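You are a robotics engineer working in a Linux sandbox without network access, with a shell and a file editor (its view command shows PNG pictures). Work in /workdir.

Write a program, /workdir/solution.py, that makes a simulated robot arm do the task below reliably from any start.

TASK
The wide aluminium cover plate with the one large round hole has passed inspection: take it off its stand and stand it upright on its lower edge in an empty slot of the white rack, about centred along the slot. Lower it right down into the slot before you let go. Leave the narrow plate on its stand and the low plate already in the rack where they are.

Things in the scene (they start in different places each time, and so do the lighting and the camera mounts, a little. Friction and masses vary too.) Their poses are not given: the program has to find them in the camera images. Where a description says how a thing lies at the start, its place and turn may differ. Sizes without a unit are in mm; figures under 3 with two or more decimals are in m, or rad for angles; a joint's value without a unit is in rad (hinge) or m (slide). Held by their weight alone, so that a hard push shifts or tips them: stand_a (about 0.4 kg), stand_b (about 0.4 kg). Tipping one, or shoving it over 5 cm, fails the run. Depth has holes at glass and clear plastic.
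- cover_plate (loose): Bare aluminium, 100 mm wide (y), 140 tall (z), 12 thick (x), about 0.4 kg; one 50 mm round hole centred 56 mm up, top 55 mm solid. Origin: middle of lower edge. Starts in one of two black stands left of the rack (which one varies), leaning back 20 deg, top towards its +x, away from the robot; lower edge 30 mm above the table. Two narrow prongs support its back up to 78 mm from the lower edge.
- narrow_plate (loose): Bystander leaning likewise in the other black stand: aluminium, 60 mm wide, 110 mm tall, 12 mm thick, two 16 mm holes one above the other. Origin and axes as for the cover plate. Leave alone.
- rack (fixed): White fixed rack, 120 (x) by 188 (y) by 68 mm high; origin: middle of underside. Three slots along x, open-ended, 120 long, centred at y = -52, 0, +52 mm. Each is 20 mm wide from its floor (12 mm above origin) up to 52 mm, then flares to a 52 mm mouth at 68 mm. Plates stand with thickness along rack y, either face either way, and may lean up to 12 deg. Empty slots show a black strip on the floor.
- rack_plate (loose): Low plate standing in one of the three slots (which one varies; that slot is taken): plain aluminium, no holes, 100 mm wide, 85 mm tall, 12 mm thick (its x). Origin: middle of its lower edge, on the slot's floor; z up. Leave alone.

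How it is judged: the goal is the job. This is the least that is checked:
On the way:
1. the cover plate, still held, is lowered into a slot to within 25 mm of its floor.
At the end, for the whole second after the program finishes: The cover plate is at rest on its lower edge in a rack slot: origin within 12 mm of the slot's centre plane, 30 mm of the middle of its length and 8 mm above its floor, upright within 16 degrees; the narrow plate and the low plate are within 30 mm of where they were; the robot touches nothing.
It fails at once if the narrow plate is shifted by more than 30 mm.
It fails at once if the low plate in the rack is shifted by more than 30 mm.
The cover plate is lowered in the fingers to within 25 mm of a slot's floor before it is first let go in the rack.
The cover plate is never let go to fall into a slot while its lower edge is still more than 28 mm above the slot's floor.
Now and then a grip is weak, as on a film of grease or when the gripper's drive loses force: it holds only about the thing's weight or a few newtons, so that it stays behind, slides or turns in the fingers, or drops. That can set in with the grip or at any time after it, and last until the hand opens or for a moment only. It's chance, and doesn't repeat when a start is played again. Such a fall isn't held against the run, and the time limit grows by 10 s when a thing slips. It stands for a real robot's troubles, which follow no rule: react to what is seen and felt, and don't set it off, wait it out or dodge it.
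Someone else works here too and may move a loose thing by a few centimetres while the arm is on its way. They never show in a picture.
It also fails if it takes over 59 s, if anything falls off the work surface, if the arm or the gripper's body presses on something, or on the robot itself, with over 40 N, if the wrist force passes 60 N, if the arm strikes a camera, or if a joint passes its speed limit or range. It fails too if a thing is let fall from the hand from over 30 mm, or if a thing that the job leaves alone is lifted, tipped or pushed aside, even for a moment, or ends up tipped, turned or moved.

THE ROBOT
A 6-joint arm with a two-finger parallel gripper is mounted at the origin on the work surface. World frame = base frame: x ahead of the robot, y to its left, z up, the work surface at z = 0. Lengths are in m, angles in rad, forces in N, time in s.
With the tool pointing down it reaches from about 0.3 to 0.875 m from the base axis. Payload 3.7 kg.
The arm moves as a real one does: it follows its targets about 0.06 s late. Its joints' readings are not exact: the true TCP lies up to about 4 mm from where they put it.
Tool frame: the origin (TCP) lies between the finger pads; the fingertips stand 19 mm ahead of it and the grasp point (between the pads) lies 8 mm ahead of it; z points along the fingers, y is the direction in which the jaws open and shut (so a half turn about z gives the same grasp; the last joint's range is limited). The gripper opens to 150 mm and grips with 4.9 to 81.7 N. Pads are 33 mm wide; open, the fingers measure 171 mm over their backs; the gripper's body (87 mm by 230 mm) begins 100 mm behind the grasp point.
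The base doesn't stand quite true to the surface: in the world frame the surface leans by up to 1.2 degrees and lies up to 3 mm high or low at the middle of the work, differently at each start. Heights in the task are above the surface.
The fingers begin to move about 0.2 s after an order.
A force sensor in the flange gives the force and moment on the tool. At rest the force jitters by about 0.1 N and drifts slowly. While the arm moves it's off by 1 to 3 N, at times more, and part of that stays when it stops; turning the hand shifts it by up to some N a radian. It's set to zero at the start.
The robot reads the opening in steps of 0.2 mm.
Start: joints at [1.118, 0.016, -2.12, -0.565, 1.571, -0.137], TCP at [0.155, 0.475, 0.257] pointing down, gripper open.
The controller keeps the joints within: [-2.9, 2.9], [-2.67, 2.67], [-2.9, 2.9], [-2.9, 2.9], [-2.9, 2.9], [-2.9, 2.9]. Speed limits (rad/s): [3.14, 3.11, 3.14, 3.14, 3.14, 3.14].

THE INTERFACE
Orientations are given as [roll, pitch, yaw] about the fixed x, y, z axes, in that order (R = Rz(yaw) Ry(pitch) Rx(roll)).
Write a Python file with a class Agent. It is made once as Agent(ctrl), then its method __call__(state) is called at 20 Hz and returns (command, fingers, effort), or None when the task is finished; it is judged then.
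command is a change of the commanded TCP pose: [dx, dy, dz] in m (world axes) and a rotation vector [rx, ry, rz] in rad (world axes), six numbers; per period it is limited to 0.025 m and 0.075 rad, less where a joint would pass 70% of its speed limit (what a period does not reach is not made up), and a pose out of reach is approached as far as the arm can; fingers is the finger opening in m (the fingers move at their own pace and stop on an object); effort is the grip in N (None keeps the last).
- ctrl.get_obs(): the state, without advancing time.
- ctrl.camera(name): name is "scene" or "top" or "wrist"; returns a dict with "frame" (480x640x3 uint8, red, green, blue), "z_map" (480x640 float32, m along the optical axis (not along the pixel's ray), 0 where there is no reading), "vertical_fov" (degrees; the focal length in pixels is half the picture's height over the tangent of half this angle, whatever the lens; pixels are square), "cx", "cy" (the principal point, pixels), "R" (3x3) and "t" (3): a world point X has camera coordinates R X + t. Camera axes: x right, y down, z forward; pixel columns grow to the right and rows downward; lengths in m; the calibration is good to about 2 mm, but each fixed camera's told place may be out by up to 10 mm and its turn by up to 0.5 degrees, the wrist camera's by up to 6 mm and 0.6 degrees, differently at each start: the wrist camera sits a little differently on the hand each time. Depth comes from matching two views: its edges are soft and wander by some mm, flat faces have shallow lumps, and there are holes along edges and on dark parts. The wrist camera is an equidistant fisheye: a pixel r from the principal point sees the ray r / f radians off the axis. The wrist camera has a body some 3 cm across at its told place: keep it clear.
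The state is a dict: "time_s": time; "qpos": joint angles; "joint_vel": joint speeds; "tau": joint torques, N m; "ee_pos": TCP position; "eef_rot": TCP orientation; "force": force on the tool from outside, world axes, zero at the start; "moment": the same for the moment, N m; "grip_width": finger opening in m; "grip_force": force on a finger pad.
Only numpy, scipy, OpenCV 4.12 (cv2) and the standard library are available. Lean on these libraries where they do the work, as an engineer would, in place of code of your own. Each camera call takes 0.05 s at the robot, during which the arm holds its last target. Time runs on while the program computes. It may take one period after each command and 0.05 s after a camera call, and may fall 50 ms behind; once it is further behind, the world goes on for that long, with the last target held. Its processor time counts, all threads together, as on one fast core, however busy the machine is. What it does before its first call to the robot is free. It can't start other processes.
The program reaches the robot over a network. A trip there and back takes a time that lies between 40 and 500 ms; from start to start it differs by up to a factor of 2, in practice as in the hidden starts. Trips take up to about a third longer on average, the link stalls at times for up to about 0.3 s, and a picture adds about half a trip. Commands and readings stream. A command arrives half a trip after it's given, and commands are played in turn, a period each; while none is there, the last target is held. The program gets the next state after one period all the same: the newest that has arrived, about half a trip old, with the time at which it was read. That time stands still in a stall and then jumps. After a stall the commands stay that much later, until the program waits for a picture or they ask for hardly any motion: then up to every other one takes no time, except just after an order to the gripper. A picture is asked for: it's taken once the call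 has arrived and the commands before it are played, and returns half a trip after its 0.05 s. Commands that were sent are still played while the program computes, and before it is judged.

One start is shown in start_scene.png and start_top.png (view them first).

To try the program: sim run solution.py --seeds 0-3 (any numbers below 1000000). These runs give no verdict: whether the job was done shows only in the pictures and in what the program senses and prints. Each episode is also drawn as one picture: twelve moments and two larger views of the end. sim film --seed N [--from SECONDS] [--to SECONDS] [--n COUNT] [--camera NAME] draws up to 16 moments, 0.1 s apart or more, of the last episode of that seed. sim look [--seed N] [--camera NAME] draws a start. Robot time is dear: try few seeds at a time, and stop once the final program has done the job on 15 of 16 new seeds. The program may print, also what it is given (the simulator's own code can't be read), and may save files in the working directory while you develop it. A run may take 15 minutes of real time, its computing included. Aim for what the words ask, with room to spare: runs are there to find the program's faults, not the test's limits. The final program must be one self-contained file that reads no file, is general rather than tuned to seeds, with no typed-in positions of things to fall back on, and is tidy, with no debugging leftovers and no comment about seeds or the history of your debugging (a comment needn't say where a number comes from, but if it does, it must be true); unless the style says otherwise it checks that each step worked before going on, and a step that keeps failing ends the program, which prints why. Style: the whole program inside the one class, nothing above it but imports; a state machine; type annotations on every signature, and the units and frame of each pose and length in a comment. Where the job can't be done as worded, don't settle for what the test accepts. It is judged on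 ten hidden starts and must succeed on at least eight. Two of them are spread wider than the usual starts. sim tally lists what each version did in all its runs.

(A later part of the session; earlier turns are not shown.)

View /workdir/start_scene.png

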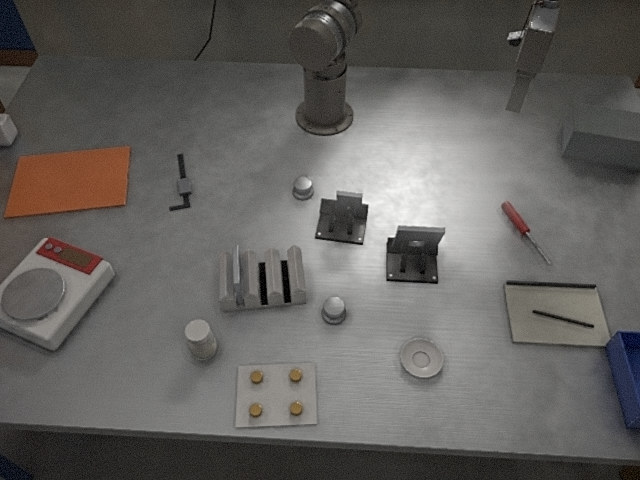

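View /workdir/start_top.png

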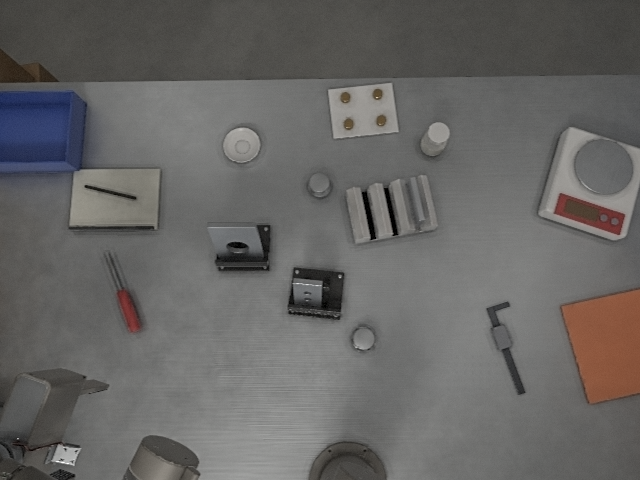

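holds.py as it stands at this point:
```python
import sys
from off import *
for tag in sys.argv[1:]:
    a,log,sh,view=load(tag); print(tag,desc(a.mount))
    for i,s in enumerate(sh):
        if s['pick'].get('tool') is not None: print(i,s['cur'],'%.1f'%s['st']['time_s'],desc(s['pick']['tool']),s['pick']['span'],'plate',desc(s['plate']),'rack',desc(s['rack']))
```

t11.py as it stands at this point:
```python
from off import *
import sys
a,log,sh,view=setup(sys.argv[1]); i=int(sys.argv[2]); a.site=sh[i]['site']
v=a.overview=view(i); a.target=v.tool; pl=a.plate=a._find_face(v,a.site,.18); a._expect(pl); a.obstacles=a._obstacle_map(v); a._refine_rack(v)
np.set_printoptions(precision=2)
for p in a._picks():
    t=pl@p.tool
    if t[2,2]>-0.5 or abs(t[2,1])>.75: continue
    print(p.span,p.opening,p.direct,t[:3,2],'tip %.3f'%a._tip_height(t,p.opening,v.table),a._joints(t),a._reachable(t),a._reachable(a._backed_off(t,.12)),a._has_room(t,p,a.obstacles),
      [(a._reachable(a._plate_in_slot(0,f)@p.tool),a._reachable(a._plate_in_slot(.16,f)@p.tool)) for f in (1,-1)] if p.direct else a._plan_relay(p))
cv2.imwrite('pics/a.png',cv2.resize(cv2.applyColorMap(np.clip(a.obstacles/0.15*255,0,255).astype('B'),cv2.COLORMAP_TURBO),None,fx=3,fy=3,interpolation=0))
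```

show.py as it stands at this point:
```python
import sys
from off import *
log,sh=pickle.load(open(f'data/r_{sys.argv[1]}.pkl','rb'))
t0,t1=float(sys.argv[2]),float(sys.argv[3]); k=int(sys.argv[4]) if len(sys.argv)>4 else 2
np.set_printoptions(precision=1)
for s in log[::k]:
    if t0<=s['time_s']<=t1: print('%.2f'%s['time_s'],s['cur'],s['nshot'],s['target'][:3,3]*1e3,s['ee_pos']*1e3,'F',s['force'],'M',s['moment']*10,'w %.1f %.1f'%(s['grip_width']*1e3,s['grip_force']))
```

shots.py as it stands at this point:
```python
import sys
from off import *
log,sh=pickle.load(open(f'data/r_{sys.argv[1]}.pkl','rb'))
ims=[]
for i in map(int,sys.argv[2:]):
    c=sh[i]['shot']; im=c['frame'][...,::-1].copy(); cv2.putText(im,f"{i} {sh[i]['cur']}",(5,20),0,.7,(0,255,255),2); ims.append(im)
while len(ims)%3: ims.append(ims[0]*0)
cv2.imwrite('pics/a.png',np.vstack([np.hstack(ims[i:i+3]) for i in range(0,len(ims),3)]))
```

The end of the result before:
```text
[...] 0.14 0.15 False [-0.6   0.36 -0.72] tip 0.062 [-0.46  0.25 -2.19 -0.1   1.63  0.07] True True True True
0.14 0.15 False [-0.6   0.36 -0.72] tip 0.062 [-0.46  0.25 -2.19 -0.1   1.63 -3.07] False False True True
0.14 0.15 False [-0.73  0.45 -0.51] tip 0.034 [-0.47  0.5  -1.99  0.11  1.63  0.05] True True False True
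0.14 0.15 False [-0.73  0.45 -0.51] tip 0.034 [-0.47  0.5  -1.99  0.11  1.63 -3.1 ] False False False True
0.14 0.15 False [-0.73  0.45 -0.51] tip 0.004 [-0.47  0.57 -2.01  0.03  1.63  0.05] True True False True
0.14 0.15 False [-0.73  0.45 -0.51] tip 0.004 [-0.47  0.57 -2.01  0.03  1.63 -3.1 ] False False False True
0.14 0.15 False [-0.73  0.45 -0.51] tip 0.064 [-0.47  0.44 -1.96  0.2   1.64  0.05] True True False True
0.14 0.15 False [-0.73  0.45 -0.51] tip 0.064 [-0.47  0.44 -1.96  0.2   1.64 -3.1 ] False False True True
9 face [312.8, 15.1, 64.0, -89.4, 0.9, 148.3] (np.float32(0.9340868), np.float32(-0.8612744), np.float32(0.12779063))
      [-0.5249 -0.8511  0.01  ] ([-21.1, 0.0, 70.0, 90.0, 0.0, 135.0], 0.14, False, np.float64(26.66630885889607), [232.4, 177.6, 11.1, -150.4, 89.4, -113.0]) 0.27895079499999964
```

```bash
cd /workdir; sed -i "s/; print('\\\\ntag',tag)/; (r is None or not hasattr(s,'tg')) and print('tag',tag); s.tg=1/" devtail.py; (cat solution.py devtail.py; echo "SALT,LO,HI=0,30,55"; cat droptail.py) > drop.py; sim run drop.py --seeds 8-10 | grep -v drawn;  (cat solution.py devtail.py; echo "SALT,LO,HI=1,6,100"; cat droptail.py) > drop.py; sim run drop.py --seeds 12-15
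```

```text
seed 8: stopped at 59.00 s: out of time (59.0 s, 0.33 s of it while the program computed)
  peaks (forces smoothed over 0.04 s; joint_speed as a share of its limit): {'wrist_N': 38.78, 'joint_speed': 0.53}
  printed:
    [0.0 survey #0] [0.0 inspect #3] [5.2 plan #4] [5.4 approach #4] [9.3 grip #6] [10.4 lift #6] [11.8 carry #7] dropat 33
    14.1 s: the plate fell out of the hand
    [14.1 search #7] [14.3 inspect #8] [17.2 plan #9] [17.3 approach #9] tag 07623
    [23.0 grip #11] [23.8 lift #11] [25.1 relay #12] [29.0 plan #12] [29.0 approach #12] [33.9 grip #14] [34.8 lift #14] [36.1 carry #15] [40.4 align #15] [41.7 lower #16] 46.9 s: the plate did not reach the slot's floor
    [46.9 align #18] [48.3 lower #19] 53.5 s: the plate did not reach the slot's floor
    [53.5 align #21] [54.8 lower #22] 
seed 9: ran (52.25 s, 0.87 s of it while the program computed)
  peaks (forces smoothed over 0.04 s; joint_speed as a share of its limit): {'wrist_N': 30.21, 'joint_speed': 0.53}
  printed:
    [0.0 survey #0] [0.0 inspect #3] [4.2 plan #4] [4.3 approach #4] [8.3 grip #6] [9.3 lift #6] [10.5 carry #7] dropat 42
    13.3 s: the plate fell out of the hand
    [13.3 search #7] [13.6 inspect #8] [16.3 plan #9] [16.4 approach #9] tag 50071
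    [21.5 grip #11] [22.3 lift #11] [23.5 relay #12] [28.6 plan #12] [28.7 approach #12] [35.0 grip #14] [35.8 lift #14] [37.2 carry #15] [41.4 align #15] [42.8 lower #16] [48.0 release #18] [49.6 verify #18] The cover plate stands in the rack.
    tag 50071
seed 10: ran (37.26 s, 0.3 s of it while the program computed)
  peaks (forces smoothed over 0.04 s; joint_speed as a share of its limit): {'wrist_N': 7.98, 'joint_speed': 0.54}
  printed:
    [0.0 survey #0] [0.0 inspect #3] [4.7 plan #4] [4.8 approach #4] [9.0 grip #6] [10.0 lift #6] [11.3 carry #7] dropat 30
    13.6 s: the plate fell out of the hand
    [13.6 search #7] [13.9 inspect #8] [16.2 plan #9] [16.4 approach #9] tag 65303
    [21.3 grip #11] [22.2 lift #11] [23.6 carry #12] [27.3 align #12] [28.7 lower #13] [32.9 release #15] [34.5 verify #15] The cover plate stands in the rack.
    tag 65303
3 run
seed 12: ran (57.37 s, 0.62 s of it while the program computed)
  peaks (forces smoothed over 0.04 s; joint_speed as a share of its limit): {'wrist_N': 9.65, 'joint_speed': 0.52}
  printed:
    [0.0 survey #0] [0.0 inspect #3] [3.5 plan #4] [3.6 gauge #4] [6.0 plan #5] [6.0 approach #5] tag 56462
    [10.7 grip #7] [11.6 lift #7] [12.7 carry #8] dropat 31
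    14.8 s: the plate fell out of the hand
    [14.8 search #8] [15.1 inspect #9] [17.0 plan #10] [17.1 approach #10] [21.4 grip #12] [22.0 lift #12] 24.5 s: the plate slipped as it was lifted
    [24.5 inspect #13] [26.1 plan #14] [26.2 approach #14] [30.4 grip #16] [31.1 lift #16] [32.1 relay #17] [37.5 plan #17] [37.5 approach #17] [42.5 grip #19] [43.2 lift #19] [44.2 carry #20] [48.0 align #20] [49.2 lower #21] [53.6 release #23] [55.1 verify #23] The cover plate stands in the rack.
    tag 56462
seed 13: stopped at 59.00 s: out of time (59.0 s, 0.47 s of it while the program computed)
  peaks (forces smoothed over 0.04 s; joint_speed as a share of its limit): {'wrist_N': 8.12, 'joint_speed': 0.51}
  printed:
    [0.0 survey #0] [0.0 inspect #3] [3.5 plan #4] [3.7 approach #4] [7.5 grip #6] [8.3 lift #6] [9.5 carry #7] dropat 40
    12.1 s: the plate fell out of the hand
    [12.1 search #7] [12.4 inspect #8] [14.6 plan #9] [14.8 approach #9] tag 32147
    [20.0 grip #11] [20.8 lift #11] [22.0 relay #12] [27.2 plan #12] [27.3 approach #12] [34.6 grip #14] [35.4 lift #14] 38.1 s: the plate slipped as it was lifted
    [38.1 inspect #15] [40.2 plan #16] [40.3 approach #16] [45.3 grip #18] [46.1 lift #18] 48.7 s: the plate slipped as it was lifted
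    [48.7 inspect #19] [50.8 plan #20] [50.9 approach #20] [55.8 grip #22] [56.5 lift #22] 
seed 14: ran (37.28 s, 1.77 s of it while the program computed)
  peaks (forces smoothed over 0.04 s; joint_speed as a share of its limit): {'wrist_N': 6.15, 'joint_speed': 0.56}
  printed:
    [0.0 survey #0] [0.0 inspect #3] [3.6 plan #4] [3.7 approach #4] [7.7 grip #6] [8.8 lift #6] [10.0 carry #7] dropat 84
    [14.6 align #7] 15.6 s: the plate fell out of the hand
    [15.6 search #8] [16.1 inspect #9] [18.4 plan #10] 18.5 s: there is no room to take the plate
    [18.5 inspect #10] [21.1 plan #11] 21.2 s: there is no room to take the plate
    [21.2 inspect #11] 23.9 s: the cover plate is not in sight
    [23.9 inspect #12] 26.3 s: the cover plate is not in sight
    [26.3 search #13] [27.0 inspect #14] [30.1 plan #15] 30.2 s: there is no room to take the plate
    [30.2 inspect #15] [32.7 plan #16] 32.8 s: there is no room to take the plate
    [32.8 inspect #16] 35.4 s: the cover plate is not in sight
    Giving up at step 'inspect': the cover plate is not in sight.
    tag 64995
seed 15: ran (37.99 s, 0.32 s of it while the program computed)
  peaks (forces smoothed over 0.04 s; joint_speed as a share of its limit): {'wrist_N': 20.18, 'joint_speed': 0.54}
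  printed:
    [0.0 survey #0] [0.0 inspect #3] [4.4 plan #4] [4.5 approach #4] [8.5 grip #6] [9.5 lift #6] [10.8 carry #7] dropat 70
    [14.2 align #7] 15.1 s: the plate fell out of the hand
    [15.1 search #8] [15.6 inspect #9] [18.6 plan #10] [18.7 approach #10] tag 99439
    [23.6 grip #12] [24.6 lift #12] [25.9 carry #13] [27.8 align #13] [29.2 lower #14] [34.1 release #16] [35.4 verify #16] The cover plate stands in the rack.
    tag 99439
seed 12 drawn, picture: /workdir/pics/film_29_12.png
seed 13 drawn, picture: /workdir/pics/film_29_13.png
seed 14 drawn, picture: /workdir/pics/film_29_14.png
seed 15 drawn, picture: /workdir/pics/film_29_15.png
4 run
```

```bash
cd /workdir; python3 holds.py 56462 32147 07623 | cut -c1-130; python3 t11.py 56462 3 | head -4; cp pics/a.png pics/b.png;  python3 show.py 07623 41.5 47 4; python3 t11.py 64995 9 | head -5; python3 shots.py 64995 7 8 9
```

View /workdir/pics/a.png

```text
56462 [71.5, 11.5, -185.1, -13.3, 0.0, 89.9]
4 gauge 5.4 [-11.1, 0.0, 82.0, 180.0, 45.0, 180.0] 0.1 plate [583.1, 278.8, 37.8, -0.4, 19.2, -17.7] rack [623.9, -216.0, -3.0, -0
5 approach 7.9 [0.0, 0.0, 112.0, 180.0, 0.0, 90.0] 0.012 plate [583.1, 278.8, 37.8, -0.4, 19.2, -17.7] rack [617.1, -219.5, 11.2, 
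6 approach 10.2 [0.0, 0.0, 112.0, 180.0, 0.0, 90.0] 0.012 plate [584.3, 279.1, 34.8, -0.1, 19.2, -17.7] rack [617.1, -219.5, 11.2,
7 lift 12.2 [-0.5, -0.0, 112.3, 180.0, -0.2, 90.0] 0.012 plate [584.6, 278.6, 34.3, -0.3, 19.2, -17.7] rack [617.1, -219.5, 11.2, 
8 search 15.1 [0.0, 0.2, 112.7, 180.0, -0.3, 90.0] 0.012 plate [584.6, 278.6, 34.3, -0.3, 19.2, -17.7] rack [617.1, -219.5, 11.2, 
9 inspect 16.4 [0.0, 0.2, 112.7, 180.0, -0.3, 90.0] 0.012 plate [584.6, 278.6, 34.3, -0.3, 19.2, -17.7] rack [617.1, -219.5, 11.2,
10 approach 18.5 [-15.0, 0.0, 104.0, -0.0, 90.0, 0.0] 0.1 plate [575.1, 26.4, 18.8, -93.4, 85.1, 150.5] rack [615.4, -219.8, 9.8, 
11 approach 20.8 [-15.0, 0.0, 104.0, -0.0, 90.0, 0.0] 0.1 plate [576.7, 25.0, 18.3, -91.9, 85.4, 152.9] rack [615.4, -219.8, 9.8, 
12 lift 22.6 [-16.7, -0.1, 104.0, -0.0, 90.0, 0.1] 0.1 plate [576.7, 25.0, 18.0, -92.0, 85.3, 152.8] rack [615.4, -219.8, 9.8, -0.
13 inspect 25.6 [-19.2, -0.2, 104.5, 179.9, 88.0, -179.6] 0.1 plate [576.7, 25.0, 18.0, -92.0, 85.3, 152.8] rack [615.4, -219.8, 9
14 approach 27.6 [-15.0, 0.0, 104.0, -0.0, 90.0, 0.0] 0.1 plate [573.6, 26.5, 18.9, -92.6, 85.2, 152.7] rack [616.0, -221.0, 10.1,
15 approach 29.9 [-15.0, 0.0, 104.0, -0.0, 90.0, 0.0] 0.1 plate [575.5, 25.7, 18.4, -92.2, 85.4, 153.1] rack [616.0, -221.0, 10.1,
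16 lift 31.6 [-16.7, -0.0, 104.5, -85.5, 89.4, -85.4] 0.1 plate [576.7, 25.8, 18.1, -92.2, 85.3, 152.5] rack [616.0, -221.0, 10.1,
17 approach 39.6 [-21.1, 0.0, 82.0, 180.0, 52.0, 180.0] 0.1 plate [385.1, -54.0, 11.9, 51.9, 89.2, -35.8] rack [616.0, -221.0, 10.
18 approach 41.9 [-21.1, 0.0, 82.0, 180.0, 52.0, 180.0] 0.1 plate [384.3, -56.0, 9.3, 35.2, 89.1, -52.5] rack [616.0, -221.0, 10.1
19 lift 43.7 [-21.5, -1.0, 81.1, -180.0, 52.0, 179.9] 0.1 plate [385.3, -56.9, 9.0, 38.6, 89.0, -49.1] rack [616.0, -221.0, 10.1, 
20 align 48.2 [-22.3, 0.1, 82.2, -180.0, 49.5, 180.0] 0.1 plate [385.3, -56.9, 9.0, 38.6, 89.0, -49.1] rack [616.0, -221.0, 10.1, 
21 lower 50.7 [-22.1, 0.1, 81.3, -180.0, 52.5, 180.0] 0.1 plate [385.3, -56.9, 9.0, 38.6, 89.0, -49.1] rack [618.8, -219.9, 11.1, 
22 lower 52.9 [-22.1, 0.1, 79.9, 180.0, 52.5, 179.8] 0.1 plate [385.3, -56.9, 9.0, 38.6, 89.0, -49.1] rack [618.8, -219.9, 11.1, -
23 verify 55.3 [-22.1, 0.5, 79.6, -178.3, 53.2, -178.6] 0.1 plate [385.3, -56.9, 9.0, 38.6, 89.0, -49.1] rack [618.8, -219.9, 11.1
32147 [73.0, 8.0, -186.5, -13.3, 0.0, 89.9]
4 approach 4.4 [0.0, 0.0, 112.0, 180.0, 0.0, 90.0] 0.012 plate [489.5, 318.5, 40.5, 0.4, 20.4, -32.9] rack [500.0, -216.0, 4.7, 0.
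5 approach 6.8 [0.0, 0.0, 112.0, 180.0, 0.0, 90.0] 0.012 plate [490.3, 318.8, 36.0, 0.7, 20.4, -32.9] rack [500.0, -216.0, 4.7, 0.
6 lift 8.8 [0.3, 0.4, 112.2, -180.0, -0.3, 90.0] 0.012 plate [489.5, 318.2, 36.0, 0.4, 20.4, -32.9] rack [500.0, -216.0, 4.7, 0.3,
7 search 12.4 [0.0, 0.6, 112.2, 180.0, -0.3, 90.0] 0.012 plate [489.5, 318.2, 36.0, 0.4, 20.4, -32.9] rack [500.0, -216.0, 4.7, 0.
8 inspect 13.8 [0.0, 0.6, 112.2, 180.0, -0.3, 90.0] 0.012 plate [489.5, 318.2, 36.0, 0.4, 20.4, -32.9] rack [500.0, -216.0, 4.7, 0
9 approach 16.9 [-21.1, 0.0, 74.0, 0.0, 45.0, 0.0] 0.1 plate [264.9, 36.4, 12.9, -109.7, 89.9, 130.3] rack [487.8, -223.9, 6.3, -0
10 approach 19.3 [-21.1, 0.0, 74.0, 0.0, 45.0, 0.0] 0.1 plate [265.3, 41.8, 13.6, -141.1, 89.5, 99.0] rack [487.8, -223.9, 6.3, -0
11 lift 21.3 [-21.6, -0.0, 74.0, -0.0, 44.9, 0.1] 0.1 plate [265.3, 41.8, 13.3, -138.1, 89.4, 102.0] rack [487.8, -223.9, 6.3, -0.
12 approach 31.5 [-21.1, 0.0, 82.0, 180.0, -45.0, 0.0] 0.1 plate [331.0, 215.4, 12.7, 66.8, 89.8, 179.5] rack [487.8, -223.9, 6.3,
13 approach 34.0 [-21.1, 0.0, 82.0, 180.0, -45.0, 0.0] 0.1 plate [327.9, 222.9, 13.3, -6.7, 89.0, 105.9] rack [487.8, -223.9, 6.3,
14 lift 35.9 [-21.4, 0.0, 81.0, 179.9, -45.0, -0.2] 0.1 plate [327.4, 223.8, 12.9, 4.2, 89.0, 116.8] rack [487.8, -223.9, 6.3, -0.
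15 inspect 39.4 [-21.7, 0.6, 82.1, 179.2, -39.1, 0.3] 0.1 plate [327.4, 223.8, 12.9, 4.2, 89.0, 116.8] rack [487.8, -223.9, 6.3, -
16 approach 42.1 [-21.1, 0.0, 82.0, 180.0, -45.0, 0.0] 0.1 plate [330.9, 220.9, 14.9, -2.5, 89.2, 110.5] rack [487.8, -223.9, 6.3,
17 approach 44.6 [-21.1, 0.0, 82.0, 180.0, -45.0, 0.0] 0.1 plate [328.7, 223.4, 13.5, 1.1, 89.1, 114.0] rack [487.8, -223.9, 6.3, 
18 lift 46.6 [-21.5, -0.1, 80.9, 179.1, -44.8, 0.6] 0.1 plate [327.4, 224.1, 12.9, 0.9, 88.9, 113.2] rack [487.8, -223.9, 6.3, -0.
19 inspect 50.2 [-21.7, -0.1, 81.7, 179.2, -38.5, 0.4] 0.1 plate [327.4, 224.1, 12.9, 0.9, 88.9, 113.2] rack [487.8, -223.9, 6.3, 
20 approach 52.7 [-21.1, 0.0, 82.0, 180.0, -45.0, 0.0] 0.1 plate [330.1, 221.6, 14.8, -3.6, 89.2, 109.2] rack [487.8, -223.9, 6.3,
21 approach 55.1 [-21.1, 0.0, 82.0, 180.0, -45.0, 0.0] 0.1 plate [327.8, 224.2, 13.5, 7.0, 89.0, 119.7] rack [487.8, -223.9, 6.3, 
07623 [79.0, 13.2, -189.2, -13.3, 0.0, 89.9]
4 approach 6.1 [0.0, 0.0, 112.0, 180.0, 0.0, -90.0] 0.012 plate [458.6, 66.6, 35.7, -0.4, 20.7, 7.1] rack [448.0, -168.0, 4.7, -0.
5 approach 8.6 [0.0, 0.0, 112.0, 180.0, 0.0, -90.0] 0.012 plate [458.3, 66.8, 34.2, -0.1, 20.7, 7.1] rack [448.0, -168.0, 4.7, -0.
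6 lift 10.9 [-0.2, -0.3, 111.7, 180.0, -0.0, -90.0] 0.012 plate [458.5, 67.2, 34.3, -0.0, 20.7, 7.1] rack [448.0, -168.0, 4.7, -0.
7 search 14.3 [0.0, 0.6, 112.3, 180.0, -0.3, -90.0] 0.012 plate [458.5, 67.2, 34.3, -0.0, 20.7, 7.1] rack [448.0, -168.0, 4.7, -0.
8 inspect 16.4 [0.0, 0.6, 112.3, 180.0, -0.3, -90.0] 0.012 plate [458.5, 67.2, 34.3, -0.0, 20.7, 7.1] rack [448.0, -168.0, 4.7, -0
9 approach 19.8 [-18.6, 0.0, 44.0, 180.0, -75.0, 0.0] 0.1 plate [265.0, 65.1, 10.5, -163.2, 89.4, -167.5] rack [441.6, -167.6, 2.7
10 approach 22.3 [-18.6, 0.0, 44.0, 180.0, -75.0, 0.0] 0.1 plate [268.2, 65.9, 9.9, -133.1, 89.4, -137.4] rack [441.6, -167.6, 2.7
11 lift 24.4 [-18.4, -0.2, 43.1, 179.5, -75.0, 0.5] 0.1 plate [269.2, 66.1, 10.1, -131.0, 89.5, -135.4] rack [441.6, -167.6, 2.7, 
12 approach 30.8 [-21.1, 0.0, 82.0, 180.0, -45.0, 0.0] 0.1 plate [241.8, 161.2, 10.8, 140.6, 89.5, 174.3] rack [441.6, -167.6, 2.7
13 approach 33.2 [-21.1, 0.0, 82.0, 180.0, -45.0, 0.0] 0.1 plate [243.5, 160.9, 8.8, -143.1, 89.5, -108.5] rack [441.6, -167.6, 2.
14 lift 35.3 [-20.9, -0.4, 80.0, 179.6, -44.9, 0.2] 0.1 plate [244.8, 162.8, 8.8, -144.6, 89.6, -110.3] rack [441.6, -167.6, 2.7, 
15 align 40.6 [-21.7, 0.5, 80.2, 179.4, -44.1, 0.3] 0.1 plate [244.8, 162.8, 8.8, -144.6, 89.6, -110.3] rack [441.6, -167.6, 2.7, 
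16 lower 43.2 [-21.6, 0.5, 80.7, 179.3, -45.1, 0.3] 0.1 plate [244.8, 162.8, 8.8, -144.6, 89.6, -110.3] rack [444.2, -166.3, 5.3, 
17 lower 44.9 [-21.6, 0.4, 78.7, 179.3, -45.3, 0.5] 0.1 plate [244.8, 162.8, 8.8, -144.6, 89.6, -110.3] rack [444.2, -166.3, 5.3, 
18 align 47.1 [-21.6, 0.4, 78.9, 179.3, -44.2, 0.5] 0.1 plate [244.8, 162.8, 8.8, -144.6, 89.6, -110.3] rack [444.2, -166.3, 5.3, 
19 lower 49.8 [-21.6, 0.4, 80.6, 179.2, -45.2, 0.5] 0.1 plate [244.8, 162.8, 8.8, -144.6, 89.6, -110.3] rack [444.2, -166.3, 5.3, 
20 lower 51.4 [-21.6, 0.3, 78.6, 179.3, -45.2, 0.5] 0.1 plate [244.8, 162.8, 8.8, -144.6, 89.6, -110.3] rack [444.2, -166.3, 5.3, 
21 align 53.6 [-21.6, 0.3, 78.9, 179.3, -44.3, 0.5] 0.1 plate [244.8, 162.8, 8.8, -144.6, 89.6, -110.3] rack [444.2, -166.3, 5.3, 
22 lower 56.3 [-21.6, 0.4, 80.6, 179.3, -45.1, 0.4] 0.1 plate [244.8, 162.8, 8.8, -144.6, 89.6, -110.3] rack [444.2, -166.3, 5.3, 
0.012 0.08 True [-0.32  0.09 -0.94] tip 0.104 [ 0.24  0.64 -1.44 -0.22  1.74 -1.04] True True True [(True, True), (True, True)]
0.012 0.08 True [-0.32  0.09 -0.94] tip 0.104 [ 0.24  0.64 -1.44 -0.22  1.74  2.1 ] True True True [(True, True), (True, True)]
0.012 0.04 True [-0.32  0.09 -0.94] tip 0.111 [ 0.24  0.64 -1.44 -0.22  1.74 -1.04] True True True [(True, True), (True, True)]
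0.012 0.04 True [-0.32  0.09 -0.94] tip 0.111 [ 0.24  0.64 -1.44 -0.22  1.74  2.1 ] True True True [(True, True), (True, True)]
41.59 align 16 [ 437.1 -136.1  174. ] [ 436.1 -137.8  205.8] F [ 3.4 -0.6 -9.7] M [-14.3  -4.6   0.6] w 98.7 70.0
41.82 lower 16 [ 437.1 -136.   168.5] [ 437.8 -138.8  203.4] F [ 4.1 -1.4 -7.7] M [-13.1  -4.6   0.3] w 98.7 70.0
41.99 lower 16 [ 437.1 -136.1  156.9] [ 436.6 -136.5  185.2] F [ 4.  -0.6 -9.4] M [-14.5  -4.3   0.9] w 98.7 70.0
42.22 lower 16 [ 437.  -136.2  145.2] [ 436.6 -135.4  172. ] F [ 3.1 -0.9 -9.1] M [-14.2  -4.    0.8] w 98.7 70.0
42.42 lower 16 [ 437.  -136.2  133.6] [ 437.9 -136.4  165.3] F [ 4.  -0.9 -9. ] M [-14.3  -4.4   0.7] w 98.7 70.0
42.61 lower 16 [ 437.  -136.3  121.9] [ 437.2 -135.6  153. ] F [ 3.9 -1.3 -9.5] M [-14.4  -4.4   0.7] w 98.7 70.0
42.79 lower 16 [ 436.9 -136.4  110.3] [ 437.4 -135.7  142.5] F [ 3.5 -0.7 -9. ] M [-14.5  -4.3   0.6] w 98.7 70.0
42.96 lower 16 [ 436.9 -136.4  105.9] [ 437.3 -135.7  132.8] F [  4.2  -0.7 -10. ] M [-14.4  -4.3   0.6] w 98.7 70.0
43.19 lower 17 [ 436.9 -136.4  105.9] [ 437.3 -135.7  119.2] F [ 3.6 -0.3 -8.5] M [-14.4  -4.3   0.6] w 98.7 70.0
44.06 lower 17 [ 436.9 -136.4  103.5] [ 437.1 -135.7  106.5] F [ 3.7 -0.7 -9.1] M [-14.4  -4.4   0.7] w 98.7 70.0
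44.26 lower 17 [ 437.  -136.4   99.8] [ 437.2 -135.8  106.6] F [ 3.7 -0.8 -9.1] M [-14.4  -4.2   0.8] w 98.7 70.0
44.47 lower 17 [ 437.  -136.4   98.9] [ 437.3 -136.   106.6] F [ 3.1 -0.5 -9.2] M [-14.1  -3.9   0.9] w 98.7 70.0
44.68 lower 17 [ 436.9 -136.4   97.6] [ 437.8 -136.4  102.1] F [ 4.7 -0.8 -9. ] M [-14.9  -4.6   0.5] w 98.7 70.0
44.87 lower 17 [ 436.9 -136.4   97.6] [ 438.2 -136.4  101.6] F [-0.1 -1.9  8.7] M [14.6 10.7  7.8] w 98.7 70.0
45.69 lower 18 [ 437.  -136.4   99.6] [ 439.2 -137.2  101.5] F [-5.4 -2.5 31.9] M [53.  36.5 17.3] w 98.7 70.1
45.90 lower 18 [ 437.  -136.3  117.3] [ 439.2 -137.2  101.5] F [-5.4 -2.5 32. ] M [53.  36.5 17.3] w 98.7 70.1
46.10 lower 18 [ 437.1 -136.2  137. ] [ 439.2 -137.2  101.5] F [-5.1 -3.  31.3] M [52.4 36.1 17.2] w 98.7 70.1
46.27 lower 18 [ 437.2 -136.1  156.8] [ 435.9 -135.4  106.2] F [  3.8  -0.7 -12. ] M [-14.8  -4.    1.2] w 98.7 70.0
46.48 lower 18 [ 437.2 -136.   176.5] [ 437.4 -136.3  128. ] F [  3.7  -0.7 -10.6] M [-14.2  -4.4   0.5] w 98.7 70.0
46.69 lower 18 [ 437.3 -135.9  196.2] [ 437.4 -135.8  149.5] F [  4.9   0.  -10. ] M [-14.4  -4.5   0.8] w 98.7 70.0
46.90 lower 18 [ 437.3 -135.8  206.1] [ 437.4 -135.5  170. ] F [  3.5  -0.  -10. ] M [-14.2  -4.3   0.6] w 98.7 70.0
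0.012 0.08 True [-0.75  0.04 -0.66] tip 0.050 [-0.33  1.4  -0.    1.01  1.37 -0.16] False False False [(False, False), (False, False)]
0.012 0.08 True [-0.75  0.04 -0.66] tip 0.050 [-0.33  1.4  -0.    1.01  1.37  2.98] False False False [(True, True), (False, False)]
0.012 0.04 True [-0.75  0.04 -0.66] tip 0.050 [-0.33  1.4  -0.    1.01  1.37 -0.16] False False False [(False, False), (False, False)]
0.012 0.04 True [-0.75  0.04 -0.66] tip 0.050 [-0.33  1.4  -0.    1.01  1.37  2.98] False False False [(True, True), (False, False)]
0.012 0.08 True [-0.53  0.02 -0.85] tip 0.055 [-0.34  1.1  -0.61  0.39  1.42 -0.23] True False False [(False, False), (False, False)]
<sys>:0: UserWarning: Gimbal lock detected. Setting third angle to zero since it is not possible to uniquely determine all angles.
```

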